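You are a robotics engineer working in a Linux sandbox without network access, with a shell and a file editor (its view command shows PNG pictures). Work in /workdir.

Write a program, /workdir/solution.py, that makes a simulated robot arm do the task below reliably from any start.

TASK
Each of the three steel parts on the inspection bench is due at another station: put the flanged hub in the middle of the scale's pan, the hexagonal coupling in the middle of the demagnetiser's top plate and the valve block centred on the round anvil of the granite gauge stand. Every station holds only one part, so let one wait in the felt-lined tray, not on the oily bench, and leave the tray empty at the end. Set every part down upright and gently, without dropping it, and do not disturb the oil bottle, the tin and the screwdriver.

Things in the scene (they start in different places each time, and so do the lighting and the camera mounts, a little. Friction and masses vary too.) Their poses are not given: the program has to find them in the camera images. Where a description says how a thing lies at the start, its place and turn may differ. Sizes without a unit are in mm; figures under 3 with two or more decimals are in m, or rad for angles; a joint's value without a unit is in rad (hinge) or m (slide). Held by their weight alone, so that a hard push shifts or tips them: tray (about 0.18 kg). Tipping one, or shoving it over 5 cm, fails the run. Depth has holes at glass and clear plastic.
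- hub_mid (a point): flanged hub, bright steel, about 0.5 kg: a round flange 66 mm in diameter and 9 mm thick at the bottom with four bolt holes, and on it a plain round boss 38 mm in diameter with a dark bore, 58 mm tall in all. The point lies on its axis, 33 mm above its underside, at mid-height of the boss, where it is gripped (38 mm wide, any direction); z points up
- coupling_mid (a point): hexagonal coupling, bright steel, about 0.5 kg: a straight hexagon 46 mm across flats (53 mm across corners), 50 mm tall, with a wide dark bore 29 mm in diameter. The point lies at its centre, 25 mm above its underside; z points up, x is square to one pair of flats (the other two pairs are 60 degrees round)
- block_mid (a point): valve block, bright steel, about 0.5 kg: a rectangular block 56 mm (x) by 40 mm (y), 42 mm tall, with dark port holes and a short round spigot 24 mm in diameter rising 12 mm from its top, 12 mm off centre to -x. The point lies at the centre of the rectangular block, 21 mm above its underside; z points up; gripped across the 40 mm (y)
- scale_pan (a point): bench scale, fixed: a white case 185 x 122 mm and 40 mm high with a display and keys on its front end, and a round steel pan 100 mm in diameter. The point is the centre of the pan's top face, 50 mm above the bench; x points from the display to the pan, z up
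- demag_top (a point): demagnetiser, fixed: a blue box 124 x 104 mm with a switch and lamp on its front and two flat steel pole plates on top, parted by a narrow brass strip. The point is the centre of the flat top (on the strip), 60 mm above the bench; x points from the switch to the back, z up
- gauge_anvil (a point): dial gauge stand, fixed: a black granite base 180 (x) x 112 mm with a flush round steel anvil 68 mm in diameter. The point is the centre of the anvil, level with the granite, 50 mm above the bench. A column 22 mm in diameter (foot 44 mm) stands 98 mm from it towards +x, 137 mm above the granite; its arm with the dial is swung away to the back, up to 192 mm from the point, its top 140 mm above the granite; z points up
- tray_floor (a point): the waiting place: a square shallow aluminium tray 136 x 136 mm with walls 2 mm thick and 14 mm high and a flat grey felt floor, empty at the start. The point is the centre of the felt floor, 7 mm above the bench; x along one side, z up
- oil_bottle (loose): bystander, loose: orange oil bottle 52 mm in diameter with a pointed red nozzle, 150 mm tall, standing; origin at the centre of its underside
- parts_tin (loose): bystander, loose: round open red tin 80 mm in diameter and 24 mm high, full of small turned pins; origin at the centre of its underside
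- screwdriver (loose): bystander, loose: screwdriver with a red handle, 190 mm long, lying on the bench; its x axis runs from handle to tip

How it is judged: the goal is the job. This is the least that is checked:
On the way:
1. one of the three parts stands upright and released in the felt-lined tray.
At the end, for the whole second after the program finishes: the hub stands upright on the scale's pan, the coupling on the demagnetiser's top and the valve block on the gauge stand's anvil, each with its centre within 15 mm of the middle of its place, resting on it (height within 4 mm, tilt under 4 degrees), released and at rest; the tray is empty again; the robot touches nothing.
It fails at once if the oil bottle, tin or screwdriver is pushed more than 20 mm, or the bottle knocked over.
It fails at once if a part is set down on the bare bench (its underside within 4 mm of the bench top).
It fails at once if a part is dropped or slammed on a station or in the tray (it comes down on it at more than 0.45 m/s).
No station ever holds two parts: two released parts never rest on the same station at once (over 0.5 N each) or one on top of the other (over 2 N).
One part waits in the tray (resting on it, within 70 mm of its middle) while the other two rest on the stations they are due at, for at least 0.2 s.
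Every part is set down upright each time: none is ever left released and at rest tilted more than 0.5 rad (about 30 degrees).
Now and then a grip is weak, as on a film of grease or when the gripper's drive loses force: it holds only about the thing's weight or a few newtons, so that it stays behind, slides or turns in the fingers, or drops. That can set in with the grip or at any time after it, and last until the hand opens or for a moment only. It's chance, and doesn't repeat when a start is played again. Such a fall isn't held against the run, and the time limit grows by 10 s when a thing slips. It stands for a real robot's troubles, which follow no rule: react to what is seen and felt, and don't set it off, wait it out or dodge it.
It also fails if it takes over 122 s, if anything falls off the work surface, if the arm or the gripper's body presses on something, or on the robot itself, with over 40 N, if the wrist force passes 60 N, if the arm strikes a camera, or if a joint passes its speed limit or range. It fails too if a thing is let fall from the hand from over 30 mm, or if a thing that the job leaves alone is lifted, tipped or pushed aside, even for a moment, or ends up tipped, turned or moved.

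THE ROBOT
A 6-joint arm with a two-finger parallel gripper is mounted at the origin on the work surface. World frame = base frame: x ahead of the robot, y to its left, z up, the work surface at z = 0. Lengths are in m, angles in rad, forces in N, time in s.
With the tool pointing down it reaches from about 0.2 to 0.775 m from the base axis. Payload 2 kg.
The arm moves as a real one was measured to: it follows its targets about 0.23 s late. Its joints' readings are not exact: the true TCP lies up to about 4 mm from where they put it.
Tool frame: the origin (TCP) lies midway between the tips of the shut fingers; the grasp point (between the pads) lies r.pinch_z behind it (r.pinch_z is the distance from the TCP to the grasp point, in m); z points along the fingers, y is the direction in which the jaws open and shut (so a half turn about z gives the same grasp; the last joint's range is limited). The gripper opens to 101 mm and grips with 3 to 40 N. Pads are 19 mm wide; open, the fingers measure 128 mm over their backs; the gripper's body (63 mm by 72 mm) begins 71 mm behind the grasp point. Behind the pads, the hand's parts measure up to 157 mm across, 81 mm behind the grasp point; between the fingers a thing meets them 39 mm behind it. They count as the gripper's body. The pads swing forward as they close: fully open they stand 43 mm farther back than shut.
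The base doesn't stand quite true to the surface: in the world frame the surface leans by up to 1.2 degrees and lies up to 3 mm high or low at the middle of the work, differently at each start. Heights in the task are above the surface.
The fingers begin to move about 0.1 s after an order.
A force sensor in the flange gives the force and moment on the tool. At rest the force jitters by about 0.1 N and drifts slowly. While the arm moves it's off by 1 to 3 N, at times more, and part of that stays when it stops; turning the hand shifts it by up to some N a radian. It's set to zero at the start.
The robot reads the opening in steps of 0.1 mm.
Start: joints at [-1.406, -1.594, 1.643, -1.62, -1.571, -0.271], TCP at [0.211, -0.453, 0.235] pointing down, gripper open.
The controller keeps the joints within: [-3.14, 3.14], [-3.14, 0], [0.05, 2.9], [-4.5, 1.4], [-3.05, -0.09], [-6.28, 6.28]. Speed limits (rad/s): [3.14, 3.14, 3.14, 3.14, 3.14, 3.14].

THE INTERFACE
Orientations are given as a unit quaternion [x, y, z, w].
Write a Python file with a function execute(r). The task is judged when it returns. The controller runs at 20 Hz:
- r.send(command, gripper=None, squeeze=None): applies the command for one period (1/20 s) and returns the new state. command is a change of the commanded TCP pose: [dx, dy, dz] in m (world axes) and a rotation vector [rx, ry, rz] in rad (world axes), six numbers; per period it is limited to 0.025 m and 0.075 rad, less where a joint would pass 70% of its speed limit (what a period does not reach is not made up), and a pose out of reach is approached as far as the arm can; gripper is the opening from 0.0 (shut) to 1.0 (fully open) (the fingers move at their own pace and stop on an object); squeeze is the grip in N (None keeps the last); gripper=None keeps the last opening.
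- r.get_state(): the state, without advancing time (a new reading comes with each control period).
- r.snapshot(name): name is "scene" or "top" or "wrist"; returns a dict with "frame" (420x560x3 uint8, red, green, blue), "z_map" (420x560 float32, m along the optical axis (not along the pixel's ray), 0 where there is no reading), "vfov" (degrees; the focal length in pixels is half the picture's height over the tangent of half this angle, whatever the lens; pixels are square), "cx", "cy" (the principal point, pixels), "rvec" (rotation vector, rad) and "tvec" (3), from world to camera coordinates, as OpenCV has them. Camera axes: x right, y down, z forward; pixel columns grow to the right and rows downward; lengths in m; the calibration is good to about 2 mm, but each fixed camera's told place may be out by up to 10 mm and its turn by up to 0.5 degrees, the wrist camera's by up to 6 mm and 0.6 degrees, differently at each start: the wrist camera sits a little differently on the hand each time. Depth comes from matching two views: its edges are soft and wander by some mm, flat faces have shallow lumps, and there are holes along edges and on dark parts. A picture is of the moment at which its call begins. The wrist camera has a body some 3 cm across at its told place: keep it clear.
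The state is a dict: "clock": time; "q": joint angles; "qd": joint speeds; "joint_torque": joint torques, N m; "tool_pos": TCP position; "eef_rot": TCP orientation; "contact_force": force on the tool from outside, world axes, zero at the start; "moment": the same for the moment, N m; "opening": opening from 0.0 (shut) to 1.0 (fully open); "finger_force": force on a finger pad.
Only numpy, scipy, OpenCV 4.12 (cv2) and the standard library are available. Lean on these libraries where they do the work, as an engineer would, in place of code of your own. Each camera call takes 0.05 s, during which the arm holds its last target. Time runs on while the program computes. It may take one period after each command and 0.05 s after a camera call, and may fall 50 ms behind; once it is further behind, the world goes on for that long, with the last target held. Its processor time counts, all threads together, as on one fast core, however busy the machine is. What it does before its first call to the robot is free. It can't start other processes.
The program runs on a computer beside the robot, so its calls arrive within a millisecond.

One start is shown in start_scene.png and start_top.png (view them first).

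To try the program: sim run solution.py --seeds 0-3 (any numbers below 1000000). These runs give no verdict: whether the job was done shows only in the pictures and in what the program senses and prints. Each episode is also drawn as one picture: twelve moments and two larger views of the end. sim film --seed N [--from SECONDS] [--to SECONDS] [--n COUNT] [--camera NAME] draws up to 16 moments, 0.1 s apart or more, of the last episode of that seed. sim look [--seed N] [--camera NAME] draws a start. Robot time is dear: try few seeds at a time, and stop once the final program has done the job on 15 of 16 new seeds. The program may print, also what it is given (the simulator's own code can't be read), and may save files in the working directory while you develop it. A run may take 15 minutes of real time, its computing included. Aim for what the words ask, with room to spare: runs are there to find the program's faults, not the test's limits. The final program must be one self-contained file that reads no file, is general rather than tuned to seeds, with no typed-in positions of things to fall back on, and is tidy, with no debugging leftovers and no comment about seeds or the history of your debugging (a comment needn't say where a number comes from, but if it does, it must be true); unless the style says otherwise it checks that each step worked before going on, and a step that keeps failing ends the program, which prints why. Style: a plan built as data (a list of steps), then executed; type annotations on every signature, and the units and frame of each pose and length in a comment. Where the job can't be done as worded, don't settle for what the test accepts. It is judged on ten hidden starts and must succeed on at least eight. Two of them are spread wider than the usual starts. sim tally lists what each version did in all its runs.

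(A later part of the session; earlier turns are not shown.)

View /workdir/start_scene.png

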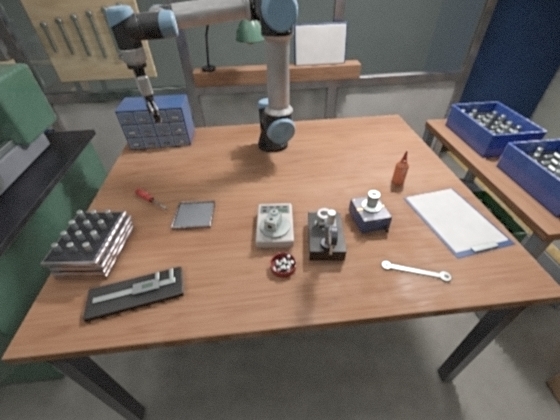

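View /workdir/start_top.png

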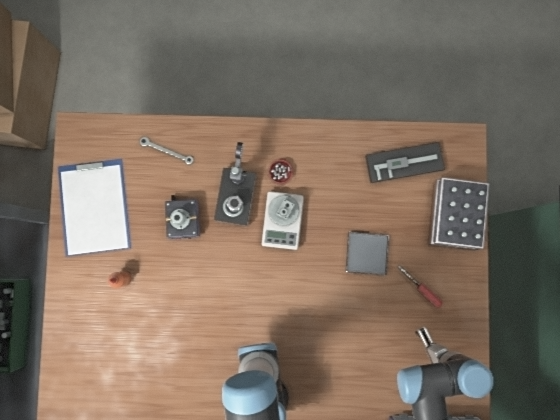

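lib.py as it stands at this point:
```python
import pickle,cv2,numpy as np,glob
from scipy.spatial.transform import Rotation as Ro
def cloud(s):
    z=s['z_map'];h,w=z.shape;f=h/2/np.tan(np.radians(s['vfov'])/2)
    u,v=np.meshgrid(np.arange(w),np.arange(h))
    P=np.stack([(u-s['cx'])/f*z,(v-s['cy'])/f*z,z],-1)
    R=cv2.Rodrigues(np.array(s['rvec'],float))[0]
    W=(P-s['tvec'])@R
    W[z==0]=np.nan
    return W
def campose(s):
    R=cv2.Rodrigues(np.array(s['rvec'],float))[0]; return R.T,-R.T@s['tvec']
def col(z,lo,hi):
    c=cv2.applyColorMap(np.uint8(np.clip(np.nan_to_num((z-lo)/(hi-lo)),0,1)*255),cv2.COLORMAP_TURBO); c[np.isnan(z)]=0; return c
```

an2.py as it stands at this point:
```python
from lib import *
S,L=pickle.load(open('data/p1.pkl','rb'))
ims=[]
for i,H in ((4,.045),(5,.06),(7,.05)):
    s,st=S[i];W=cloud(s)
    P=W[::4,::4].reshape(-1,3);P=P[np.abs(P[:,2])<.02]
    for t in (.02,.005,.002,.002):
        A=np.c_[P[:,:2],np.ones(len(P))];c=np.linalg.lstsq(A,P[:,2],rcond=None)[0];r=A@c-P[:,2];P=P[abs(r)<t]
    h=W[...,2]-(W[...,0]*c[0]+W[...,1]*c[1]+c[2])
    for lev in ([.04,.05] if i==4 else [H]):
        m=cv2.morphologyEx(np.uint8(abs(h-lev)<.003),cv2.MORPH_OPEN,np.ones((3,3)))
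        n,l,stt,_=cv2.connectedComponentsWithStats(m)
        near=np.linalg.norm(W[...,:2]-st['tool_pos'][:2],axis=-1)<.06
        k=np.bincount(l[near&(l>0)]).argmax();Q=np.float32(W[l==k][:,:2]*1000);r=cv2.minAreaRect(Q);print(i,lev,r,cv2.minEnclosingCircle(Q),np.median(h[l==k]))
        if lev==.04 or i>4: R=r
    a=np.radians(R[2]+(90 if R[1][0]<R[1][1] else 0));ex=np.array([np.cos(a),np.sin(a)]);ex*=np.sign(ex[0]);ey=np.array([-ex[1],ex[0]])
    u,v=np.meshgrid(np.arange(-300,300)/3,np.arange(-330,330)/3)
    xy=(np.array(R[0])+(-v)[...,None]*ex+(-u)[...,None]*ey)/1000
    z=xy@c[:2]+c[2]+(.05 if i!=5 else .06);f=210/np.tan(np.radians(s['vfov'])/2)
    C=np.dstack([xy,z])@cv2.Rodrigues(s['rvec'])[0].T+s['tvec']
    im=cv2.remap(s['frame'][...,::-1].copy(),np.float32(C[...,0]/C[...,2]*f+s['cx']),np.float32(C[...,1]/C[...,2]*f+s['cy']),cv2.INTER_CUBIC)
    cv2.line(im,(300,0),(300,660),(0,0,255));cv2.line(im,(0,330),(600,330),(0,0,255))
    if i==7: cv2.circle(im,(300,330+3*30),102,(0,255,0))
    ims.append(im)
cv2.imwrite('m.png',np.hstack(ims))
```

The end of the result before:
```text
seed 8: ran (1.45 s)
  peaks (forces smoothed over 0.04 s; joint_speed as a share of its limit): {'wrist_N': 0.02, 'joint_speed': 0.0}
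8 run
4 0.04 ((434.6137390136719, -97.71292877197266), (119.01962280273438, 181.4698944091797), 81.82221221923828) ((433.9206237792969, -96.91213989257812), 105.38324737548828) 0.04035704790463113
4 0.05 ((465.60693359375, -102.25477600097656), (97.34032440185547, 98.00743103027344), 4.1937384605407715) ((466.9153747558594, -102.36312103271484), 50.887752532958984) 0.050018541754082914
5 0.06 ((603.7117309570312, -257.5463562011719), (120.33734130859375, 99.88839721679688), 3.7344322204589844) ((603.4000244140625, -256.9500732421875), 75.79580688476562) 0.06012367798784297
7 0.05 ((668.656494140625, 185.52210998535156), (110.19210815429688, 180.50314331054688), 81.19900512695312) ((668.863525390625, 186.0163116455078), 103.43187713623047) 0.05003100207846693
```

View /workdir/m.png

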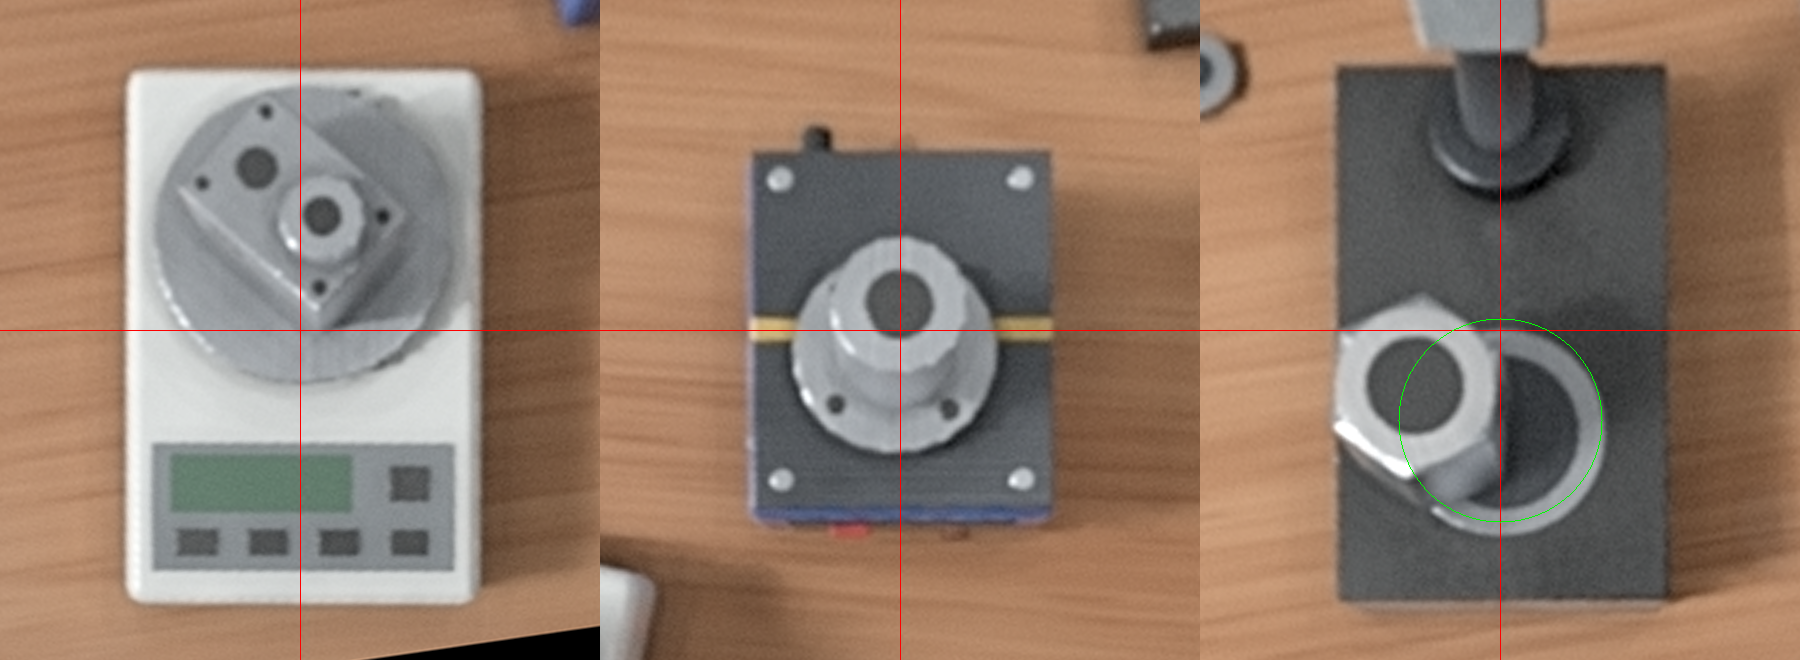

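```bash
cd /workdir; cat > solution.py <<'E'
"""Move three steel parts to the stations they are due at, letting one wait in the tray.

The overhead camera finds the stations and the tray roughly; the wrist camera, calibrated on
the spot, measures them and the parts. The job is a list of steps, each checked and retried.

Units are m, rad, N and s throughout. Positions are in the world (base) frame unless a comment
says "tool frame". A "height" is measured from the bench; a "z" is a world coordinate.
A hand pose is [x, y, z, yaw, pitch]: the TCP in the world frame, the hand's turn about the
bench's normal, and its tilt about the jaw axis (0 = pointing straight at the bench).
"""
from __future__ import annotations

from dataclasses import dataclass, replace
from typing import Any, Callable, Iterator

import cv2
import numpy as np
from scipy import ndimage
from scipy.spatial.transform import Rotation

Array = np.ndarray
Watch = Callable[[], None]  # called once a period during a move; raises to stop it


class StepFailed(Exception):
    """A check did not pass; the message says which."""


# ---------------------------------------------------------------- what the things are like

@dataclass(frozen=True)
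class SiteKind:
    """A station or the tray. Lengths in m, in the site's own frame."""
    size: tuple[float, float]  # footprint along its x and y
    deck: float                # height of the rectangular top
    seat: float                # height of the face that a part stands on
    seat_offset: float         # middle of that face from the middle of the footprint, along x
    tolerance: float           # how far off the middle a part is accepted


@dataclass(frozen=True)
class PartKind:
    """A part. Lengths in m, in its own frame, heights from its underside."""
    due: str                        # the station it belongs on
    height: float                   # overall
    face: float                     # height of its large top face
    face_size: tuple[float, float]  # smallest rectangle round that face; gripped across the second
    radius: float                   # of the circle round it, seen from above
    grip_height: float              # of the pads' middle: above the centre of mass, so it hangs upright
    symmetry: float                 # rad between equal grips; 0 for a round one


SITES = {
    "scale": SiteKind((0.185, 0.122), 0.040, 0.050, 0.033, 0.007),
    "gauge stand": SiteKind((0.180, 0.112), 0.050, 0.050, -0.033, 0.007),
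    "demagnetiser": SiteKind((0.124, 0.104), 0.060, 0.060, 0.0, 0.007),
    "tray": SiteKind((0.136, 0.136), 0.007, 0.007, 0.0, 0.025),
}
PARTS = {
    "hub": PartKind("scale", 0.058, 0.058, (0.038, 0.038), 0.033, 0.034, 0.0),
    "coupling": PartKind("demagnetiser", 0.050, 0.050, (0.053, 0.046), 0.027, 0.028, np.pi / 3),
    "valve block": PartKind("gauge stand", 0.054, 0.042, (0.056, 0.040), 0.035, 0.026, np.pi),
}
TRAY_WALL = 0.014  # m, height
# Box round the gauge stand's column and arm, m, in the stand's frame from the anvil's middle.
COLUMN_MIDDLE, COLUMN_SIZE, COLUMN_TOP = 0.137, (0.110, 0.060), 0.190

# ---------------------------------------------------------------- how the robot is driven

PERIOD = 0.05         # s
FULL_OPENING = 0.101  # m
SQUEEZE = 40.0        # N
JAW_ROOM = 0.030      # m by which the jaws are wider than the part before and after a grip
HOVER_Z = 0.235       # m, TCP z for looking and for travel with an empty hand; above everything
HOVER_REACH = 0.72    # m from the base axis, at most, while hovering
HOME_YAW = -np.pi     # rad; the wrist camera is then on the robot's side of the hand
CARRY_GAP = 0.025     # m between a carried part and whatever it passes over
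CREEP_SPEED = 0.010   # m/s for the last stretch of setting down
TOUCH_FORCE = 3.0     # N of support that counts as touching down
BUMP_FORCE = 20.0     # N of unexpected force that stops a move
ATTEMPTS = 4          # per step


@dataclass(frozen=True)
class Pace:
    speed: float  # m/s
    accel: float  # m/s^2
    turn: float   # rad/s; reached in 0.4 s at the soonest


EMPTY = Pace(0.40, 1.2, 1.3)
LOADED = Pace(0.25, 0.7, 0.9)
HOIST = Pace(0.15, 0.4, 0.9)

# The working area in front of the robot, as a grid (rows along x, columns along y), in m.
CELL = 0.004
GRID_ORIGIN = np.array([0.15, -0.75])
GRID_SHAPE = (190, 375)


# ---------------------------------------------------------------- geometry

def heading(angle: float) -> Array:
    """Unit vector in the xy plane at `angle` (rad) from x."""
    return np.array([np.cos(angle), np.sin(angle)])


def to_cell(xy: Array) -> tuple[Array, Array]:
    """Grid row and column of world points (..., 2 or 3), clipped to the grid."""
    index = np.rint((xy[..., :2] - GRID_ORIGIN) / CELL).astype(int)
    return np.clip(index[..., 0], 0, GRID_SHAPE[0] - 1), np.clip(index[..., 1], 0, GRID_SHAPE[1] - 1)


GRID_XY = GRID_ORIGIN + CELL * np.moveaxis(np.indices(GRID_SHAPE), 0, -1)  # m, world, of each cell


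def in_box(xy: Array, middle: Array, yaw: float, size: Any) -> Array:
    """Which world points lie in the rectangle of `size` (m) about `middle`, turned by `yaw` (rad)."""
    offset = xy[..., :2] - middle[:2]
    return ((np.abs(offset @ heading(yaw)) <= size[0] / 2)
            & (np.abs(offset @ heading(yaw + np.pi / 2)) <= size[1] / 2))


def widen(heights: Array, margin: float) -> Array:
    """The height grid with everything grown sideways by `margin` (m)."""
    size = 2 * round(margin / CELL) + 1
    return cv2.dilate(heights, cv2.getStructuringElement(cv2.MORPH_ELLIPSE, (size, size)))


def fit_rectangle(points: Array) -> tuple[Array, Array, float]:
    """Smallest rectangle round world points: middle (m), [long, short] side (m), long side's yaw."""
    middle, size, degrees = cv2.minAreaRect(points[:, :2].astype(np.float32) * 1000)
    yaw = np.radians(degrees) + (np.pi / 2 if size[1] > size[0] else 0.0)
    return np.array(middle) / 1000, np.array([max(size), min(size)]) / 1000, yaw


def nearest_equal(angle: float, step: float, to: float) -> float:
    """`angle` plus the multiple of `step` that brings it closest to `to` (all rad)."""
    return angle + step * round((to - angle) / step)


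def pad_retreat(width: float) -> float:
    """How far (m) the pads stand behind their shut place when `width` (m) apart."""
    link, pivot = 0.055, 0.0034  # m, fitted to wrist-camera views of the fingers
    return float(np.sqrt(link**2 - pivot**2) - np.sqrt(link**2 - (width / 2 + pivot)**2))


def hand_points(width: float) -> Array:
    """Points (m, tool frame) on the outside of the hand and its camera, jaws `width` (m) apart."""
    tip, jaw = -pad_retreat(width), width / 2
    slabs = [  # x range, y range (mirrored), z
        ((-0.010, 0.010), (jaw, jaw + 0.014), tip),
        ((-0.010, 0.010), (jaw, jaw + 0.014), tip - 0.025),
        ((-0.014, 0.014), (0.0, jaw + 0.029), tip - 0.045),
        ((-0.032, 0.032), (0.0, 0.036), -0.086),
        ((-0.032, 0.105), (0.0, 0.036), -0.150),
    ]
    points = np.array([(x, y, z) for xs, ys, z in slabs
                       for x in np.linspace(*xs, 2 + int((xs[1] - xs[0]) / 0.012))
                       for y in np.linspace(*ys, 2 + int((ys[1] - ys[0]) / 0.012))])
    return np.vstack([points, points * [1, -1, 1]])


# ---------------------------------------------------------------- pictures

def focal_length(shot: dict) -> float:
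    """In pixels."""
    return shot["z_map"].shape[0] / 2 / np.tan(np.radians(shot["vfov"]) / 2)


def camera_points(shot: dict, stride: int = 1) -> Array:
    """Every `stride`-th pixel as a point (m, camera frame); NaN where there is no reading."""
    depth = shot["z_map"][::stride, ::stride]
    depth = np.where(depth > 0, depth, np.nan)
    rows, columns = np.indices(depth.shape) * stride
    focal = focal_length(shot)
    return np.dstack([(columns - shot["cx"]) / focal * depth, (rows - shot["cy"]) / focal * depth, depth])


def camera_pose(shot: dict) -> tuple[Array, Array]:
    """The camera's told rotation matrix and position (m) in the world frame."""
    rotation = Rotation.from_rotvec(shot["rvec"]).as_matrix().T
    return rotation, -rotation @ np.asarray(shot["tvec"])


class View:
    """A depth picture as world points, with the bench's plane fitted to it."""

    def __init__(self, points: Array) -> None:
        self.points = points  # m, world, one per pixel
        sample = points[::5, ::5].reshape(-1, 3)
        sample = sample[np.abs(sample[:, 2]) < 0.04]
        if len(sample) < 300:
            raise StepFailed("the bench is not in the picture")
        design = np.column_stack([sample[:, :2], np.ones(len(sample))])
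        self.plane = np.array([0.0, 0.0, np.median(sample[:, 2])])  # z = plane . [x, y, 1]
        for _ in range(6):
            misfit = np.abs(design @ self.plane - sample[:, 2])
            keep = misfit <= 2 * np.median(misfit)
            self.plane = np.linalg.lstsq(design[keep], sample[keep, 2], rcond=None)[0]
        self.height = np.nan_to_num(points[..., 2] - self.bench_z(points), nan=-1.0)  # m, per pixel

    def bench_z(self, xy: Array) -> Array:
        """World z (m) of the bench under world points."""
        return xy[..., :2] @ self.plane[:2] + self.plane[2]

    def normal(self) -> Array:
        """The bench's unit normal, world frame."""
        normal = np.array([-self.plane[0], -self.plane[1], 1.0])
        return normal / np.linalg.norm(normal)

    def level_face(self, height: float, seeds: Array) -> Array:
        """World points (m) of the connected face at `height` (m) that covers most `seeds` pixels."""
        band = (np.abs(self.height - height) < 0.003).astype(np.uint8)
        _, labels = cv2.connectedComponents(cv2.morphologyEx(band, cv2.MORPH_OPEN, np.ones((3, 3))))
        hits = labels[seeds & (labels > 0)]
        return self.points[labels == np.bincount(hits).argmax()] if len(hits) else np.empty((0, 3))


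@dataclass(frozen=True)
class Site:
    """Where a station or the tray is."""
    kind: SiteKind
    middle: Array  # m, world xy of the footprint's middle
    yaw: float     # rad, of its x axis
    bench: float   # m, world z of the bench there

    def seat(self) -> Array:
        """World position (m) of the middle of the face that a part stands on."""
        return np.append(self.middle + self.kind.seat_offset * heading(self.yaw), self.bench + self.kind.seat)


@dataclass(frozen=True)
class Part:
    """Where a part is."""
    name: str
    base: Array    # m, world position of the middle of its underside
    yaw: float     # rad, of its x axis (square to the direction it is gripped in)
    height: float  # m, of its underside above the bench


def best_rectangle(evidence: Array, size: tuple[float, float]) -> tuple[float, Array, float]:
    """The rectangle of `size` (m) most filled with `evidence` (a grid, 0..1) and least ringed by it.

    Returns its score (up to 1), world xy (m) and yaw (rad).
    """
    span = CELL * np.arange(-34, 35)
    offsets = np.dstack(np.meshgrid(span, span, indexing="ij"))
    best = (-np.inf, np.zeros(2), 0.0)
    for yaw in np.radians(np.arange(-90, 90, 6)):
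        inside = in_box(offsets, np.zeros(2), yaw, size)
        ring = in_box(offsets, np.zeros(2), yaw, np.add(size, 0.03)) & ~inside
        kernel = (inside / inside.sum() - ring / ring.sum()).astype(np.float32)
        score = cv2.filter2D(evidence.astype(np.float32), -1, kernel)
        cell = np.unravel_index(score.argmax(), GRID_SHAPE)
        if score[cell] > best[0]:
            best = (float(score[cell]), GRID_XY[cell], float(yaw))
    return best


def read_overhead(shots: list[dict]) -> tuple[dict[str, Site], Array]:
    """Rough sites, and points [x, y, height] (m, world) of all tall things, from overhead pictures."""
    depths = np.array([shot["z_map"] for shot in shots])
    depth = cv2.medianBlur((depths.sum(0) / np.maximum((depths > 0).sum(0), 1)).astype(np.float32), 3)
    shot = {**shots[0], "z_map": depth}
    rotation, origin = camera_pose(shot)
    view = View(camera_points(shot) @ rotation.T + origin)
    red, _, blue = np.moveaxis(np.mean([each["frame"] for each in shots], axis=0), -1, 0)
    on_bench = np.abs(view.height) < 0.01
    warmth = (red - blue) / (red + blue + 1)
    not_wood = np.clip((np.median(warmth[on_bench]) - warmth - 0.08) / 0.12, 0, 1)

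    def from_above(image: Array, height: float) -> Array:
        """`image` resampled on the grid, for things at `height` (m)."""
        seen = (np.dstack([GRID_XY, view.bench_z(GRID_XY) + height]) - origin) @ rotation
        pixels = seen[..., :2] / seen[..., 2:] * focal_length(shot) + [shot["cx"], shot["cy"]]
        return cv2.remap(image.astype(np.float32), pixels.astype(np.float32), None, cv2.INTER_LINEAR)

    heights = from_above(view.height, 0.05)
    raised = from_above(not_wood * ((view.height > 0.028) | (depth == 0)), 0.05)
    low = from_above(not_wood * (np.abs(view.height) < 0.028), 0.01)
    bright = from_above(blue > 0.5 * np.median(red[on_bench]), 0.05)
    # Anything as tall as the pin rack or the robot is no station's deck.
    raised *= widen(cv2.erode(np.float32(heights > 0.075), np.ones((21, 21))), 0.06) == 0
    cues = {"scale": raised * bright, "gauge stand": raised, "demagnetiser": raised, "tray": low}

    sites, free = {}, np.ones(GRID_SHAPE, bool)
    for name, kind in SITES.items():
        score, middle, yaw = best_rectangle(cues[name] * free, kind.size)
        if score < 0.4:
            raise StepFailed(f"the {name} is not to be seen from above")
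        inside = in_box(GRID_XY, middle, yaw, kind.size)
        free &= ~in_box(GRID_XY, middle, yaw, np.add(kind.size, 0.012))
        # The pan with its part, and the column, make the +x end the taller one.
        ahead = (GRID_XY - middle) @ heading(yaw) > 0
        if np.percentile(heights[inside & ahead], 97) < np.percentile(heights[inside & ~ahead], 97):
            yaw += np.pi
        sites[name] = Site(kind, middle, yaw, float(view.bench_z(middle)))
    tall = (view.height > 0.035) & (view.height < HOVER_Z - 0.03)
    return sites, np.column_stack([view.points[tall][:, :2], view.height[tall]])


def measure_site(view: View, name: str, rough: Site) -> Site:
    """The site as a wrist view shows it."""
    kind = rough.kind
    deck = view.level_face(kind.deck, in_box(view.points, rough.middle, rough.yaw, kind.size))
    if len(deck) < 1500:
        raise StepFailed(f"the wrist camera does not see the {name}")
    middle, size, yaw = fit_rectangle(deck)
    if np.abs(size - kind.size).max() > 0.012:
        raise StepFailed(f"the {name} measures {size[0] * 1000:.0f} x {size[1] * 1000:.0f} mm")
    return Site(kind, middle, nearest_equal(yaw, np.pi, rough.yaw), float(view.bench_z(middle)))


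def standing_part(view: View, blob: Array) -> Part | None:
    """The upright part that the pixels `blob` show, or None if they show no such thing."""
    top = float(np.percentile(view.height[blob], 95))
    for name, kind in PARTS.items():
        face = view.level_face(top - kind.height + kind.face, blob)
        if len(face) < 300:
            continue
        middle, size, yaw = fit_rectangle(face)
        if np.abs(size - kind.face_size).max() < 0.005:
            z = float(np.median(face[:, 2])) - kind.face
            return Part(name, np.append(middle, z), yaw, z - float(view.bench_z(middle)))
    return None


def loose_blobs(view: View, known: Array, near: Array, within: float) -> Iterator[Array]:
    """Pixel masks of part-sized things that rise above the `known` height grid (m), nearest first.

    Only things up to `within` (m) from the world point `near` are given.
    """
    xy = np.nan_to_num(view.points[..., :2])
    rising = (view.height > widen(known, 0.004)[to_cell(xy)] + 0.028) & (view.height < 0.135)
    rising &= np.linalg.norm(xy - near[:2], axis=-1) < within + 0.04
    count, labels = cv2.connectedComponents(cv2.morphologyEx(np.uint8(rising), cv2.MORPH_OPEN, np.ones((7, 7))))
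    blobs = [blob for blob in (labels == label for label in range(1, count)) if blob.sum() > 400]
    distances = [np.linalg.norm(np.median(xy[blob], axis=0) - near[:2]) for blob in blobs]
    return (blobs[index] for index in np.argsort(distances) if distances[index] < within)


# ---------------------------------------------------------------- the robot

class Arm:
    """Moves, gripper and wrist camera."""

    def __init__(self, robot: Any) -> None:
        self.robot = robot
        self.state = robot.get_state()
        self.lean = Rotation.identity()  # from the world's z to the bench's normal
        x_axis = Rotation.from_quat(self.state["eef_rot"]).apply([1, 0, 0])
        self.pose = np.array([*self.state["tool_pos"], np.arctan2(x_axis[1], x_axis[0]), 0.0])  # commanded
        self.target = self.measured()  # what the controller holds: world position (m) and rotation
        rotation, origin = camera_pose(robot.snapshot("wrist"))
        position, to_tool = self.target[0], self.target[1].inv().as_matrix()
        self.camera_rotation = to_tool @ rotation          # tool frame
        self.camera_origin = to_tool @ (origin - position)  # m, tool frame

    def measured(self) -> tuple[Array, Rotation]:
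        """The TCP's world position (m) and rotation as the joints report them."""
        return np.array(self.state["tool_pos"]), Rotation.from_quat(self.state["eef_rot"])

    def rotation(self, pose: Array) -> Rotation:
        """Tool-to-world rotation of a hand pose."""
        return self.lean * Rotation.from_euler("ZYX", [pose[3], pose[4], np.pi])

    def width(self) -> float:
        """Gap between the pads, m."""
        return self.state["opening"] * FULL_OPENING

    def force(self) -> Array:
        """On the tool, N, world frame."""
        return np.array(self.state["contact_force"])

    def step(self, pose: Array) -> None:
        """Command a hand pose for one period, or as much of the way to it as one period allows."""
        shift = pose[:3] - self.target[0]
        turn = (self.rotation(pose) * self.target[1].inv()).as_rotvec()
        share = 1 / max(1.0, np.linalg.norm(shift) / 0.024, np.linalg.norm(turn) / 0.072)
        self.state = self.robot.send([*(shift * share), *(turn * share)])
        self.target = self.target[0] + shift * share, Rotation.from_rotvec(turn * share) * self.target[1]
        self.pose = np.array(pose)

    def mean_force(self, periods: int = 4) -> Array:
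        """Force on the tool (N, world frame), averaged while holding still."""
        samples = []
        for _ in range(periods):
            self.step(self.pose)
            samples.append(self.force())
        return np.mean(samples, axis=0)

    def follow(self, path: Array, pace: Pace, watch: Watch | None = None) -> None:
        """Run through evenly spaced hand poses with a trapezoidal speed profile."""
        length = np.linalg.norm(np.diff(path[:, :3], axis=0), axis=1).max() * (len(path) - 1) + 1e-6
        angle = np.linalg.norm(path[-1, 3:] - path[0, 3:]) + 1e-6
        accel = min(pace.accel / length, pace.turn / 0.4 / angle)  # shares of the path per s^2
        speed = min(pace.speed / length, pace.turn / angle, np.sqrt(accel))
        ramp = speed / accel
        duration = 1 / speed + ramp
        knots, start, elapsed = np.linspace(0, 1, len(path)), self.robot.get_state()["clock"], 0.0
        while elapsed < duration:
            elapsed = min(self.robot.get_state()["clock"] - start + PERIOD, elapsed + 2 * PERIOD, duration)
            early, late = max(ramp - elapsed, 0.0), max(elapsed - duration + ramp, 0.0)
            share = speed * (elapsed - ramp / 2) + accel * (early**2 - late**2) / 2
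            self.step(np.array([np.interp(share, knots, column) for column in path.T]))
            if watch:
                watch()

    def settle(self, watch: Watch | None = None) -> None:
        """Wait for the arm to reach the commanded pose, making up what the controller left out."""
        for period in range(1, 61):
            position, rotation = self.measured()
            if (np.linalg.norm(position - self.pose[:3]) < 0.0007
                    and (rotation * self.rotation(self.pose).inv()).magnitude() < 0.004):
                return
            if period % 15 == 0:
                self.target = position, rotation
            self.step(self.pose)
            if watch:
                watch()
        raise StepFailed(f"the arm does not reach {np.round(self.pose[:3], 3)}")

    def move(self, pose: Array, pace: Pace, watch: Watch | None = None, settle: bool = True) -> None:
        """Go straight to a hand pose."""
        self.follow(np.array([self.pose, pose]), pace, watch)
        if settle:
            self.settle(watch)

    def shifted(self, rise: float) -> Array:
        """The commanded hand pose, raised by `rise` (m)."""
        return self.pose + [0, 0, rise, 0, 0]

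    def halt(self) -> None:
        """Stop where the arm is now, not where it is still headed."""
        pose = np.array([*self.measured()[0], *self.pose[3:]])
        for _ in range(4):
            self.step(pose)

    def bump_watch(self) -> Watch:
        """A watch that stops a move on which the hand runs into something."""
        before = self.force()

        def watch() -> None:
            if np.linalg.norm(self.force() - before) > BUMP_FORCE:
                self.halt()
                raise StepFailed("the hand ran into something")
        return watch

    def set_jaws(self, width: float, wait: bool = True) -> None:
        """Send the pads to `width` (m) apart; with `wait`, until they are there or stopped."""
        self.state = self.robot.send([0.0] * 6, gripper=width / FULL_OPENING, squeeze=SQUEEZE)
        widths = []
        while wait and len(widths) < 40 and (len(widths) < 6 or np.ptp(widths[-4:]) > 0.0003):
            self.step(self.pose)
            widths.append(self.width())

    def tool_points(self, shot: dict, stride: int = 1) -> Array:
        """A wrist picture as points (m, tool frame)."""
        return camera_points(shot, stride) @ self.camera_rotation.T + self.camera_origin

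    def view(self, shot: dict, position: Array, rotation: Rotation) -> View:
        """A wrist picture taken with the TCP at world `position` (m) and `rotation`, less the hand."""
        points = self.tool_points(shot)
        points[points[..., 2] < 0.01] = np.nan
        return View(points @ rotation.as_matrix().T + position)

    def look(self) -> View:
        """What the wrist camera sees now; the arm must be still."""
        return self.view(self.robot.snapshot("wrist"), *self.measured())

    def hover(self, xy: Array, yaw: float) -> None:
        """Rise clear of everything and go, empty-handed, above world `xy` (m) with the hand at `yaw` (rad)."""
        if self.pose[2] < HOVER_Z - 0.001:
            self.move(self.shifted(HOVER_Z - self.pose[2]), EMPTY, settle=False)
        xy = xy[:2] * min(1.0, HOVER_REACH / np.linalg.norm(xy[:2]))
        self.move(np.array([*xy, HOVER_Z, yaw, 0.0]), EMPTY, self.bump_watch())

    def held_profile(self) -> tuple[float, float] | None:
        """Of the thing between the jaws: its top's z (m, tool frame) and its top face's tilt (rad).

        The tilt is about the jaw axis, and equals the hand's pitch at which the face is level.
        """
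        x, y, z = self.tool_points(self.robot.snapshot("wrist"), 2).reshape(-1, 3).T
        between = (np.abs(y) < 0.008) & (np.abs(x) < 0.04) & (z > -0.06) & (z < 0.005)
        if between.sum() < 40:
            return None
        tilts = np.radians(np.arange(-40, 41, 2))
        depths = np.outer(np.cos(tilts), z[between]) + np.outer(np.sin(tilts), x[between])
        flatness = [np.sum(ndimage.gaussian_filter1d(
            np.histogram(row, 160, (-0.1, 0.06))[0].astype(float), 0.7)**2) for row in depths]
        best = int(np.argmax(flatness))
        return float(np.percentile(depths[best], 5)), float(tilts[best])


# ---------------------------------------------------------------- the job

@dataclass
class Grip:
    """How a part sits in the hand."""
    name: str
    width: float     # m between the pads
    hang: float      # m from the TCP down to its underside, with the part upright, when gripped
    top: float       # m, its top's z in the tool frame, when gripped
    slid: float = 0.0  # m it has since slid down
    tilt: float = 0.0  # rad it has since turned about the jaw axis


class Job:
    """What is known of the bench, and the steps that can be carried out on it."""

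    def __init__(self, robot: Any) -> None:
        self.robot = robot
        self.arm = Arm(robot)
        self.rough: dict[str, Site] = {}  # as seen from overhead
        self.sites: dict[str, Site] = {}  # the best estimate
        self.tall = np.empty((0, 3))      # [x, y, height] (m, world) of tall things seen from overhead
        self.clutter = np.zeros(GRID_SHAPE, np.float32)  # m, heights of those that are no site or part
        self.parts: dict[str, Part] = {}
        self.grip: Grip | None = None

    # ---- the model of the bench

    def obstacles(self, without: str | None = None) -> Array:
        """Height grid (m) of everything known to be on the bench, but for the part `without`."""
        grid = self.clutter.copy()

        def add(where: Array, height: float) -> None:
            grid[where] = np.maximum(grid[where], height)

        for name, site in self.sites.items():
            add(in_box(GRID_XY, site.middle, site.yaw, site.kind.size), site.kind.seat)
        stand = self.sites["gauge stand"]
        add(in_box(GRID_XY, stand.seat()[:2] + COLUMN_MIDDLE * heading(stand.yaw), stand.yaw, COLUMN_SIZE),
            COLUMN_TOP)
        for name, part in self.parts.items():
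            if name != without:
                add(np.linalg.norm(GRID_XY - part.base[:2], axis=-1) <= PARTS[name].radius,
                    part.height + PARTS[name].height)
        return grid

    def site_under(self, part: Part) -> str | None:
        """The site that a part stands on, if any."""
        return next((name for name, site in self.sites.items()
                     if in_box(part.base, site.middle, site.yaw, site.kind.size)
                     and abs(part.height - site.kind.seat) < 0.004), None)

    def gap(self, grid: Array, pose: Array, points: Array, bench: float) -> float:
        """Least gap (m) from tool-frame `points` at a hand pose down to a height grid over z = `bench`."""
        world = self.arm.rotation(pose).apply(points) + pose[:3]
        return float(np.min(world[:, 2] - bench - grid[to_cell(world)]))

    def roomiest(self, poses: list[Array], width: float, grid: Array, bench: float) -> Array:
        """The first of the hand poses that has ample room round it with jaws `width` (m) apart.

        `grid` holds the obstacles' heights (m) above the world z `bench` (m).
        """
        hand = hand_points(width)
        for margin in (0.024, 0.016, 0.008, 0.004):
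            grown = widen(grid, margin)
            for pose in poses:
                if self.gap(grown, pose, hand, bench) > 0.003:
                    return pose
        raise StepFailed("there is no room for the hand")

    # ---- steps of the survey

    def find_sites(self) -> None:
        self.rough, self.tall = read_overhead([self.robot.snapshot("top") for _ in range(3)])
        self.sites = dict(self.rough)

    def calibrate(self, name: str) -> None:
        """Correct the wrist camera's told mount from two views of a site, half a turn apart.

        The mount's error turns with the hand, so the truth lies midway between the two views.
        """
        arm, takes = self.arm, []
        for yaw in (HOME_YAW + np.pi / 2, HOME_YAW - np.pi / 2):
            arm.hover(self.rough[name].middle, yaw)
            takes.append((self.robot.snapshot("wrist"), *arm.measured()))
        to_tool = takes[1][2].inv()
        normals = [arm.view(*take).normal() for take in takes]
        upright = np.sum(normals, axis=0) / np.linalg.norm(np.sum(normals, axis=0))
        turn = Rotation.from_rotvec(to_tool.apply(np.cross(normals[1], upright)))
        arm.camera_rotation = turn.as_matrix() @ arm.camera_rotation
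        first, second = (measure_site(arm.view(*take), name, self.rough[name]).middle for take in takes)
        shift = to_tool.apply(np.append(first - second, 0.0) / 2)
        if np.linalg.norm(shift) > 0.015:
            raise StepFailed("the two calibration views disagree too much")
        arm.camera_origin = arm.camera_origin + shift
        arm.lean = Rotation.from_rotvec(np.cross([0, 0, 1], upright))

    def inspect(self, name: str) -> None:
        """Measure a site and the part on it."""
        self.arm.hover(self.sites[name].middle, HOME_YAW)
        view = self.arm.look()
        site = self.sites[name] = measure_site(view, name, self.sites[name])
        blob = next(loose_blobs(view, self.obstacles(), site.seat(), 0.05), None)
        if name == "tray":
            if blob is not None:
                raise StepFailed("the tray is not empty")
            return
        part = standing_part(view, blob) if blob is not None else None
        if part is None or part.name in self.parts or self.site_under(part) != name:
            raise StepFailed(f"no part is recognised on the {name}")
        self.parts[part.name] = part

    def map_clutter(self) -> None:
        """Keep as obstacles the tall things seen from overhead that are no site or part."""
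        drift = np.mean([self.sites[name].middle - self.rough[name].middle for name in SITES], axis=0)
        points = self.tall + np.append(drift, 0.0)
        points = points[points[:, 2] > widen(self.obstacles(), 0.02)[to_cell(points)] + 0.02]
        np.maximum.at(self.clutter, to_cell(points), points[:, 2] + 0.015)

    # ---- moving a part

    def locate(self, name: str, yaw: float) -> View:
        """Look for a part where it was last known to be, with the hand at `yaw` (rad)."""
        last = self.parts[name].base
        self.arm.hover(last, yaw)
        view = self.arm.look()
        for blob in loose_blobs(view, self.obstacles(without=name), last, 0.16):
            part = standing_part(view, blob)
            if part and part.name == name:
                self.parts[name] = part
                return view
        raise StepFailed(f"the {name} is not seen standing near {np.round(last[:2], 3)}")

    def grip_pose(self, part: Part, yaws: list[float]) -> Array:
        """The hand pose that holds `part` where it is, at the first of `yaws` (rad) that has room."""
        kind = PARTS[part.name]
        width = kind.face_size[1]
        tcp = part.base + [0, 0, kind.grip_height - self.robot.pinch_z - pad_retreat(width)]
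        return self.roomiest([np.array([*tcp, yaw, 0.0]) for yaw in yaws], width + JAW_ROOM,
                             self.obstacles(without=part.name), part.base[2] - part.height)

    def pick_pose(self, name: str) -> Array:
        """The hand pose for gripping a part, turned as little from the home yaw as there is room for."""
        part, step = self.parts[name], PARTS[name].symmetry
        first = nearest_equal(part.yaw, step, HOME_YAW) if step else HOME_YAW
        yaws = first + (step or np.pi / 12) * np.arange(-12, 13)
        return self.grip_pose(part, sorted(yaws[np.abs(yaws - HOME_YAW) < 2.2], key=lambda yaw: abs(yaw - HOME_YAW)))

    def pick(self, name: str) -> None:
        """Grip a part that has just been located, and lift it clear of what it stood on."""
        arm, part, pose = self.arm, self.parts[name], self.pick_pose(name)
        width = PARTS[name].face_size[1]
        arm.set_jaws(width + JAW_ROOM, wait=False)
        arm.move(np.array([*pose[:2], HOVER_Z, *pose[3:]]), EMPTY, settle=False)
        arm.move(pose, EMPTY, arm.bump_watch())
        arm.set_jaws(0.0)
        profile = arm.held_profile()
        if abs(arm.width() - width) > 0.004 or profile is None:
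            found = arm.width()
            arm.set_jaws(width + JAW_ROOM)
            raise StepFailed(f"the jaws closed to {found * 1000:.0f} mm on the {name}")
        self.grip = Grip(name, arm.width(), pose[2] - part.base[2], profile[0])
        arm.move(arm.shifted(CARRY_GAP), HOIST, self.load_watch())
        self.check_grip()
        if self.grip.slid > 0.005 or abs(self.grip.tilt) > 0.15:
            self.set_down(part.base[2])
            raise StepFailed(f"the {name} slipped as it was lifted")

    def check_grip(self, look: bool = True) -> None:
        """Raise if the part has left the jaws; with `look`, also update how it sits in them."""
        arm, grip = self.arm, self.grip
        if arm.width() < grip.width - 0.006:
            arm.halt()
            arm.set_jaws(grip.width + JAW_ROOM, wait=False)
            self.parts[grip.name] = replace(self.parts[grip.name], base=arm.measured()[0])
            self.grip = None
            raise StepFailed(f"the {grip.name} slipped out of the jaws")
        profile = arm.held_profile() if look else None
        if profile:
            grip.slid, grip.tilt = profile[0] - grip.top, profile[1]

    def load_watch(self) -> Watch:
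        """A watch for moves with a part in the hand."""
        bump = self.arm.bump_watch()

        def watch() -> None:
            self.check_grip(look=False)
            bump()
        return watch

    def route(self, goal: Array, bench: float) -> Array:
        """A level path of hand poses from above the present one to above `goal`: short and low.

        `bench` is the bench's world z (m) at the goal.
        """
        grip, start = self.grip, self.arm.pose
        disc = [(*(radius * heading(angle)), grip.hang + grip.slid)
                for radius in PARTS[grip.name].radius * np.array([0.4, 1.0])
                for angle in np.linspace(0, 2 * np.pi, 12, endpoint=False)]
        points = np.vstack([hand_points(grip.width), disc])
        grid = widen(self.obstacles(without=grip.name), 0.02)
        share = np.linspace(0, 1, 25)[:, None]
        along = goal[:2] - start[:2]
        sideways = np.array([-along[1], along[0]]) / (np.linalg.norm(along) + 1e-6)
        reach = max(np.linalg.norm(start[:2]), np.linalg.norm(goal[:2]), HOVER_REACH) + 0.001
        best, least = None, np.inf
        for bow in (0.0, 0.05, -0.05, 0.1, -0.1, 0.15, -0.15, 0.2, -0.2):
            path = start + share * (goal - start)
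            path[:, :2] += 4 * share * (1 - share) * bow * sideways
            radii = np.linalg.norm(path[:, :2], axis=1)
            if bow and (radii.min() < 0.3 or radii.max() > reach):
                continue
            path[:, 2] = 0.0
            path[:, 2] = CARRY_GAP - min(self.gap(grid, pose, points, bench) for pose in path)
            cost = np.linalg.norm(np.diff(path[:, :2], axis=0), axis=1).sum() + 5 * path[0, 2]
            if cost < least:
                best, least = path, cost
        return best

    def carry(self, site: Site) -> None:
        """Bring the held part above a site's seat."""
        arm, grip = self.arm, self.grip
        yaws = sorted(HOME_YAW + np.radians(np.arange(-90, 91, 15)), key=lambda yaw: abs(yaw - HOME_YAW))
        goal = self.grip_pose(Part(grip.name, site.seat(), 0.0, site.kind.seat), yaws)
        path = self.route(goal, site.bench)
        path[:, 2] = max(path[0, 2], arm.pose[2])
        arm.move(path[0], HOIST, self.load_watch(), settle=path[0, 2] > arm.pose[2] + 0.015)
        arm.follow(path, LOADED, self.load_watch())
        arm.settle(self.load_watch())

    def set_down(self, floor: float) -> None:
        """Lower the held part until the face at world z `floor` (m) bears it, and let go."""
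        arm, grip = self.arm, self.grip
        self.check_grip()
        touch = floor + grip.hang + grip.slid  # m, TCP z at which the part should land
        if arm.pose[2] > touch + 0.005:
            arm.move(arm.shifted(touch + 0.005 - arm.pose[2]), HOIST, self.load_watch())
        hanging = arm.mean_force()[2]
        support = [0.0, 0.0]
        while min(support[-2:]) < TOUCH_FORCE and support[-1] < 2 * TOUCH_FORCE:
            if arm.pose[2] < touch - 0.010:
                raise StepFailed(f"the {grip.name} does not touch down")
            arm.step(arm.shifted(-CREEP_SPEED * PERIOD))
            self.check_grip(look=False)
            support.append(arm.force()[2] - hanging)
        arm.halt()
        arm.set_jaws(grip.width + JAW_ROOM)
        if arm.width() < grip.width + JAW_ROOM / 2:
            raise StepFailed("the jaws do not open")
        self.parts[grip.name] = replace(self.parts[grip.name], base=np.append(arm.pose[:2], floor))
        self.grip = None

    def misplacement(self, name: str, site_name: str) -> str | None:
        """What is wrong with where a part was last seen, for it to count as on a site; None if nothing."""
        part, site = self.parts[name], self.sites[site_name]
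        off = np.linalg.norm(part.base[:2] - site.seat()[:2])
        if self.site_under(part) != site_name:
            return f"the {name} does not stand on the {site_name}"
        if off > site.kind.tolerance:
            return f"the {name} stands {off * 1000:.0f} mm off the middle of the {site_name}"
        return None

    def transfer(self, name: str, site_name: str) -> None:
        """Bring a part from wherever it is to a site, and see that it stands there."""
        if self.grip is None:
            self.locate(name, HOME_YAW)
            if self.misplacement(name, site_name) is None:
                return
            self.pick(name)
        self.carry(self.sites[site_name])
        self.set_down(self.sites[site_name].seat()[2])
        self.locate(name, self.arm.pose[3])
        fault = self.misplacement(name, site_name)
        if fault:
            raise StepFailed(fault)


# ---------------------------------------------------------------- the plan

@dataclass(frozen=True)
class Step:
    action: Callable[..., None]  # a method of Job
    arguments: tuple[str, ...] = ()

    def __str__(self) -> str:
        return f"{self.action.__name__}({', '.join(self.arguments)})"


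def plan_overview(job: Job) -> list[Step]:
    return [Step(Job.find_sites)]


def plan_survey(job: Job) -> list[Step]:
    """Visit the sites from the robot's right to its left, calibrating at the first station."""
    order = sorted(SITES, key=lambda name: job.sites[name].middle[1])
    first = next(name for name in order if name != "tray")
    return [Step(Job.calibrate, (first,)), *(Step(Job.inspect, (name,)) for name in order), Step(Job.map_clutter)]


def plan_transfers(job: Job) -> list[Step]:
    """Move each part once its station is free; when none is, the one nearest the tray waits there."""
    at = {name: job.site_under(part) for name, part in job.parts.items()}
    pending = [name for name in PARTS if job.misplacement(name, PARTS[name].due)]

    def detour(name: str) -> float:
        """Extra way (m) that a part is carried if it goes by the tray."""
        start, tray, end = (job.sites[site].seat() for site in (at[name], "tray", PARTS[name].due))
        return float(np.linalg.norm(tray - start) + np.linalg.norm(end - tray) - np.linalg.norm(end - start))

    steps = []
    while pending:
        ready = [name for name in pending if all(at[other] != PARTS[name].due for other in at if other != name)]
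        name = ready[0] if ready else min(pending, key=detour)
        at[name] = PARTS[name].due if ready else "tray"
        steps.append(Step(Job.transfer, (name, at[name])))
        if ready:
            pending.remove(name)
    return steps


def run(job: Job, step: Step) -> bool:
    """Carry out a step, trying again if it fails; False if it keeps failing."""
    for attempt in range(1, ATTEMPTS + 1):
        try:
            step.action(job, *step.arguments)
        except StepFailed as why:
            print(f"{job.robot.get_state()['clock']:6.1f} s  {step}, attempt {attempt}: {why}")
        else:
            print(f"{job.robot.get_state()['clock']:6.1f} s  {step}: done")
            return True
    return False


def execute(r: Any) -> None:
    cv2.setNumThreads(1)
    job = Job(r)
    for planner in (plan_overview, plan_survey, plan_transfers):
        for step in planner(job):
            if not run(job, step):
                print(f"Stopping: {step} failed {ATTEMPTS} times, for the reasons above.")
                return
    print("All three parts stand on their stations and the tray is empty.")
E
cat > off1.py <<'E'
from lib import *
import solution as S,time
cv2.setNumThreads(1)
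ims=[]
old=S.best_rectangle
def br(e,s):
    r=old(e,s);print('%.2f'%r[0],end=' ');return r
S.best_rectangle=br
for f in sorted(glob.glob('data/t_*'))+glob.glob('data/s_*'):
    d=pickle.load(open(f,'rb'));T=d.get('tops') or [d['top'],d['top2']]
    t=time.process_time();sites,tall=S.read_overhead(T);print(time.process_time()-t)
    s=T[0];im=s['frame'][...,::-1].copy();R,o=S.camera_pose(s)
    def px(p):
        c=(p-o)@R;return tuple(np.int32(np.rint(c[:2]/c[2]*S.focal_length(s)+[s['cx'],s['cy']])))
    for (n,st),c in zip(sites.items(),[(0,0,255),(0,255,0),(255,0,0),(0,255,255)]):
        P=[np.append(st.middle+a*st.kind.size[0]/2*S.heading(st.yaw)+b*st.kind.size[1]/2*S.heading(st.yaw+np.pi/2),st.bench+st.kind.deck) for a,b in((1,1),(1,-1),(-1,-1),(-1,1))]
        cv2.polylines(im,[np.array([px(p) for p in P])],True,c);cv2.circle(im,px(st.seat()),3,c,-1)
    ims.append(im[90:370])
cv2.imwrite('m.png',np.vstack([np.hstack(ims[i:i+3]) for i in range(0,9,3)]))
# wrist perception
Sx,L=pickle.load(open('data/p1.pkl','rb'))
for i,n in ((0,'scale'),(1,'scale'),(4,'scale'),(5,'demagnetiser'),(7,'gauge stand'),(9,'tray')):
    s,st=Sx[i];R,o=S.camera_pose(s);t=time.process_time();W=S.camera_points(s)@R.T+o;W[W[...,2]>st['tool_pos'][2]-.01]=np.nan;v=S.View(W)
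    site=S.measure_site(v,n,sites[n]);k=np.zeros(S.GRID_SHAPE,np.float32);k[S.in_box(S.GRID_XY,site.middle,site.yaw,site.kind.size)]=site.kind.seat
    print(n,site.middle,sites[n].middle,site.yaw,[S.standing_part(v,b) for b in S.loose_blobs(v,k,site.seat(),.05)],time.process_time()-t)
E
python3 off1.py
```

View /workdir/m.png

```text
0.78 0.74 0.84 0.87 0.8333003299999999
0.82 0.84 0.88 0.89 0.8168579630000004
0.84 0.79 0.86 0.86 0.8541740299999998
0.85 0.81 0.88 0.85 0.8275053700000004
0.86 0.82 0.85 0.90 0.8195862739999997
0.86 0.78 0.83 0.89 0.8884255850000002
0.81 0.79 0.86 0.87 0.8948259389999995
0.83 0.78 0.85 0.88 1.0282565359999998
0.86 0.83 0.87 0.88 1.0033560559999994
scale [ 0.42798737 -0.09745913] [ 0.43 -0.09] -0.14521298633626012 [Part(name='valve block', base=array([ 0.45896964, -0.10167744,  0.05450946]), yaw=np.float64(0.7231534308195713), height=0.050380831002344015)] 0.14370686400000032
scale [ 0.42802362 -0.09799371] [ 0.43 -0.09] -0.1429711373306315 [Part(name='valve block', base=array([ 0.45923694, -0.10202484,  0.05460536]), yaw=np.float64(0.6734243569425762), height=0.05039490883221029)] 0.08116169600000056
scale [ 0.43461377 -0.09771293] [ 0.43 -0.09] -0.14272932230365232 [Part(name='valve block', base=array([ 0.46515555, -0.10130006,  0.05442188]), yaw=np.float64(0.6957515005734735), height=0.050296348853182266)] 0.07697401399999926
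demagnetiser [ 0.60371173 -0.2575463 ] [ 0.602 -0.25 ] 3.2067707332727164 [Part(name='hub', base=array([ 0.59396198, -0.25611331,  0.06210415]), yaw=np.float64(2.5287012158554183), height=0.06037920316366915)] 0.06482606800000035
gauge stand [0.66865649 0.18552208] [0.67  0.186] -0.15360633798580814 [Part(name='coupling', base=array([0.63720776, 0.21147032, 0.05725964]), yaw=np.float64(2.922756978392456), height=0.05060217264377022)] 0.07662603400000023
tray [0.43444421 0.17813745] [0.434 0.182] 1.4711709325244493 [] 0.05752318600000095
```

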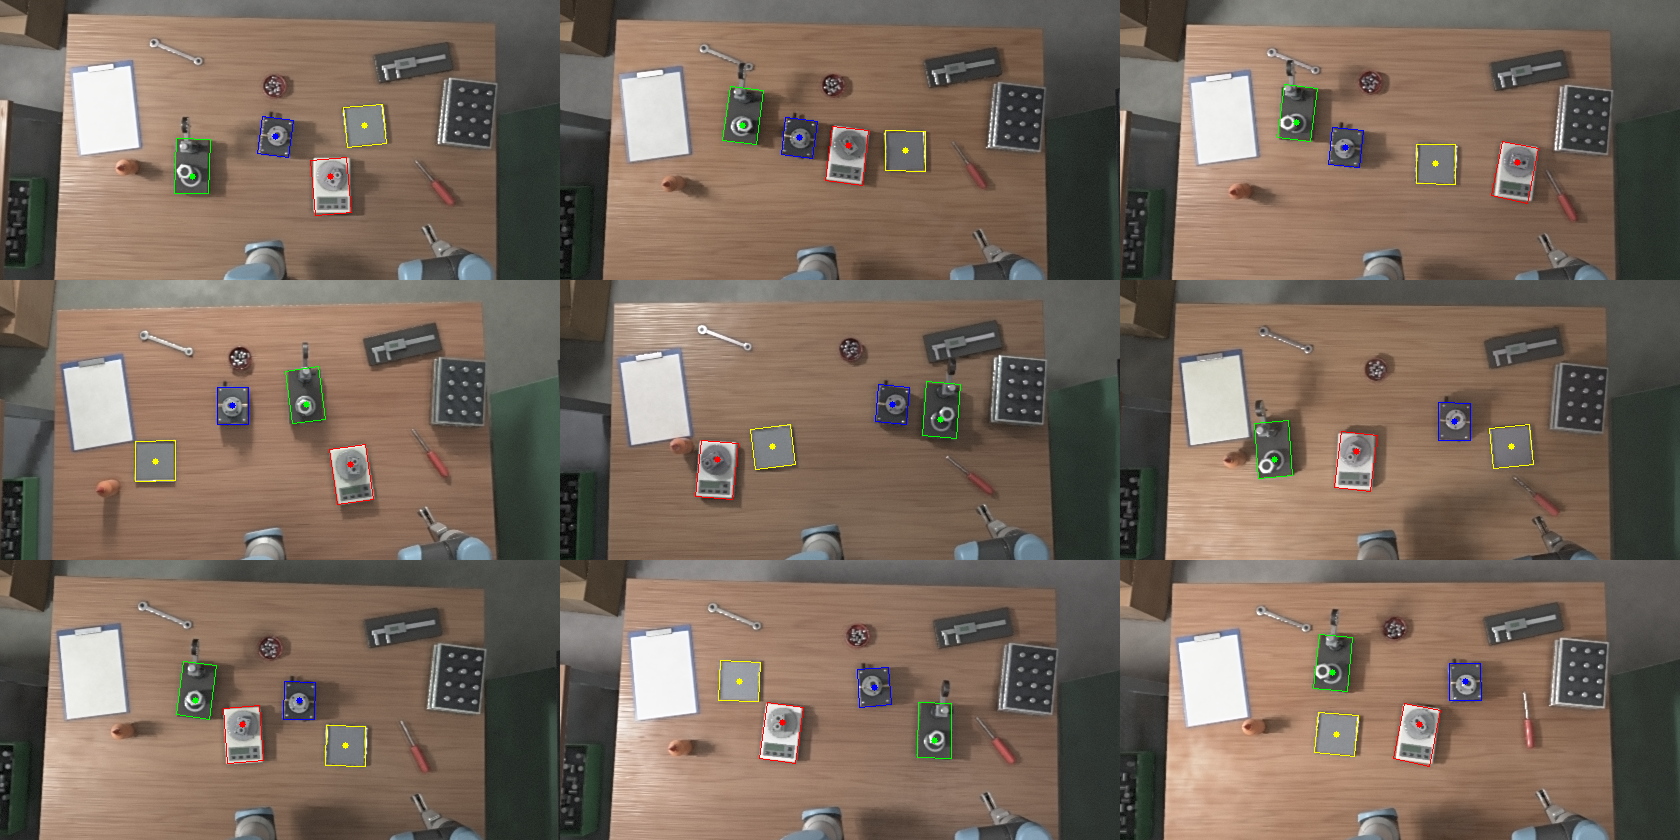

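```bash
cd /workdir; cat > rec_tail.py <<'E'

# ---- development recorder
import pickle as _pk, os as _os, time as _time
_execute = execute
class _Rec:
    def __init__(s, r): s.r=r; s.pinch_z=r.pinch_z; s.log=[]; s.shots=[]; s.ev=[]
    def get_state(s): return s.r.get_state()
    def send(s,c,**k):
        st=s.r.send(c,**k); s.log.append((st,c,k)); return st
    def snapshot(s,n):
        st=s.r.get_state(); x=s.r.snapshot(n); s.shots.append((n,x,st)); return x
def _wrap(cls,name,after):
    f=getattr(cls,name)
    def g(self,*a,**k):
        try: out=f(self,*a,**k)
        except StepFailed: raise
        t=after(self,a,out)
        if t: print('      [%.1f] %s %s'%(self.robot.get_state()['clock'],name,t))
        return out
    g.__name__=name; setattr(cls,name,g)
np.set_printoptions(precision=4,suppress=True,linewidth=200)
def _loc(j,a,o):
    p=j.parts[a[0]]; s=j.site_under(p)
    return '%s %s h=%.4f on %s off %s'%(a[0],p.base,p.height,s,((p.base-j.sites[s].seat())*1000).round(1) if s else '')
_wrap(Job,'locate',_loc)
_wrap(Job,'pick',lambda j,a,o:'yaw %.0f %s'%(np.degrees(j.arm.pose[3]),{k:round(float(v),4) for k,v in vars(j.grip).items() if isinstance(v,float)}))
_wrap(Job,'carry',lambda j,a,o:'%s'%j.arm.pose)
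_wrap(Job,'calibrate',lambda j,a,o:'%s lean %s'%(j.arm.camera_origin,j.arm.lean.as_rotvec()))
_sd=Job.set_down
def _set_down(j,floor):
    g=j.grip; _sd(j,floor); print('      set_down slid %.1f tilt %.2f landed %.1f mm from expected'%(g.slid*1000,g.tilt,(j.arm.pose[2]-floor-g.hang-g.slid)*1000))
Job.set_down=_set_down
def execute(r):
    R=_Rec(r); fn='/workdir/data/r_%d_%d.pkl'%(_time.time()%100000,_os.getpid()); print(fn)
    try: _execute(R)
    finally:
        keep=R.shots if len(R.shots)<70 else R.shots
        _pk.dump((R.log,keep),open(fn,'wb'))
E
cat solution.py rec_tail.py > dev.py; sim run dev.py --seeds 0
```

```text
seed 0: ran (62.29 s, 0.59 s of it while the program computed)
  peaks (forces smoothed over 0.04 s; joint_speed as a share of its limit): {'wrist_N': 18.61, 'joint_speed': 0.41}
  printed:
    /workdir/data/r_17340_3967.pkl
       0.7 s  find_sites(): done
          [6.0] calibrate [ 0.0879 -0.0103 -0.1734] lean [ 0.0089 -0.0022  0.    ]
       6.0 s  calibrate(demagnetiser): done
       8.1 s  inspect(demagnetiser): done
       9.6 s  inspect(scale): done
      11.2 s  inspect(tray): done
      12.7 s  inspect(gauge stand), attempt 1: no part is recognised on the gauge stand
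      13.2 s  inspect(gauge stand): done
      13.2 s  map_clutter(): done
          [14.9] locate valve block [ 0.4614 -0.1014  0.0543] h=0.0503 on scale off [-2.   0.1  0. ]
          [18.9] pick yaw -140 {'width': 0.0394, 'hang': 0.0059, 'top': -0.0485, 'slid': -0.0001, 'tilt': 0.0}
          [21.1] carry [ 0.4284  0.1798  0.0882 -3.1416  0.    ]
          set_down slid -0.0 tilt 0.00 landed 0.5 mm from expected
          [25.3] locate valve block [0.4278 0.1795 0.0144] h=0.0072 on tray off [-0.5 -0.3  0.2]
      25.3 s  transfer(valve block, tray): done
      27.4 s  transfer(hub, scale), attempt 1: the hub is not seen standing near [ 0.59  -0.256]
      27.5 s  transfer(hub, scale), attempt 2: the hub is not seen standing near [ 0.59  -0.256]
          [27.6] locate hub [ 0.5893 -0.2557  0.0619] h=0.0603 on demagnetiser off [-10.8   1.8   0.4]
          [30.8] pick yaw -180 {'width': 0.0369, 'hang': 0.0143, 'top': -0.0444, 'slid': -0.0, 'tilt': 0.0}
          [32.5] carry [ 0.4634 -0.1015  0.1039 -3.1416  0.    ]
          set_down slid -0.0 tilt 0.00 landed 0.2 mm from expected
      36.4 s  transfer(hub, scale), attempt 3: the hub is not seen standing near [ 0.463 -0.101]
          [36.5] locate hub [ 0.4642 -0.1019  0.0544] h=0.0504 on scale off [ 0.8 -0.5  0.1]
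      36.5 s  transfer(hub, scale): done
      38.3 s  transfer(coupling, demagnetiser), attempt 1: the coupling is not seen standing near [0.633 0.211]
          [38.4] locate coupling [0.6332 0.2121 0.0571] h=0.0505 on gauge stand off [ 1.7 21.4  0.9]
          [42.0] pick yaw -196 {'width': 0.0456, 'hang': 0.0064, 'top': -0.0444, 'slid': -0.0001, 'tilt': 0.0}
          [45.1] carry [ 0.6001 -0.2574  0.093  -3.1416  0.    ]
          set_down slid -0.1 tilt 0.00 landed 1.0 mm from expected
          [48.7] locate coupling [ 0.5991 -0.2574  0.0621] h=0.0607 on demagnetiser off [-1.   0.   0.6]
      48.7 s  transfer(coupling, demagnetiser): done
          [50.8] locate valve block [0.4291 0.1794 0.0144] h=0.0072 on tray off [ 0.8 -0.4  0.2]
          [54.0] pick yaw -181 {'width': 0.0394, 'hang': 0.0059, 'top': -0.0486, 'slid': 0.0, 'tilt': 0.0}
          [57.1] carry [ 0.6315  0.1907  0.0875 -3.1416  0.    ]
          set_down slid 0.2 tilt 0.00 landed 0.9 mm from expected
          [60.9] locate valve block [0.631  0.1905 0.0568] h=0.0504 on gauge stand off [-0.5 -0.1  0.5]
      60.9 s  transfer(valve block, gauge stand): done
    All three parts stand on their stations and the tray is empty.
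seed 0 drawn, picture: /workdir/pics/film_11_0.png
1 run
```

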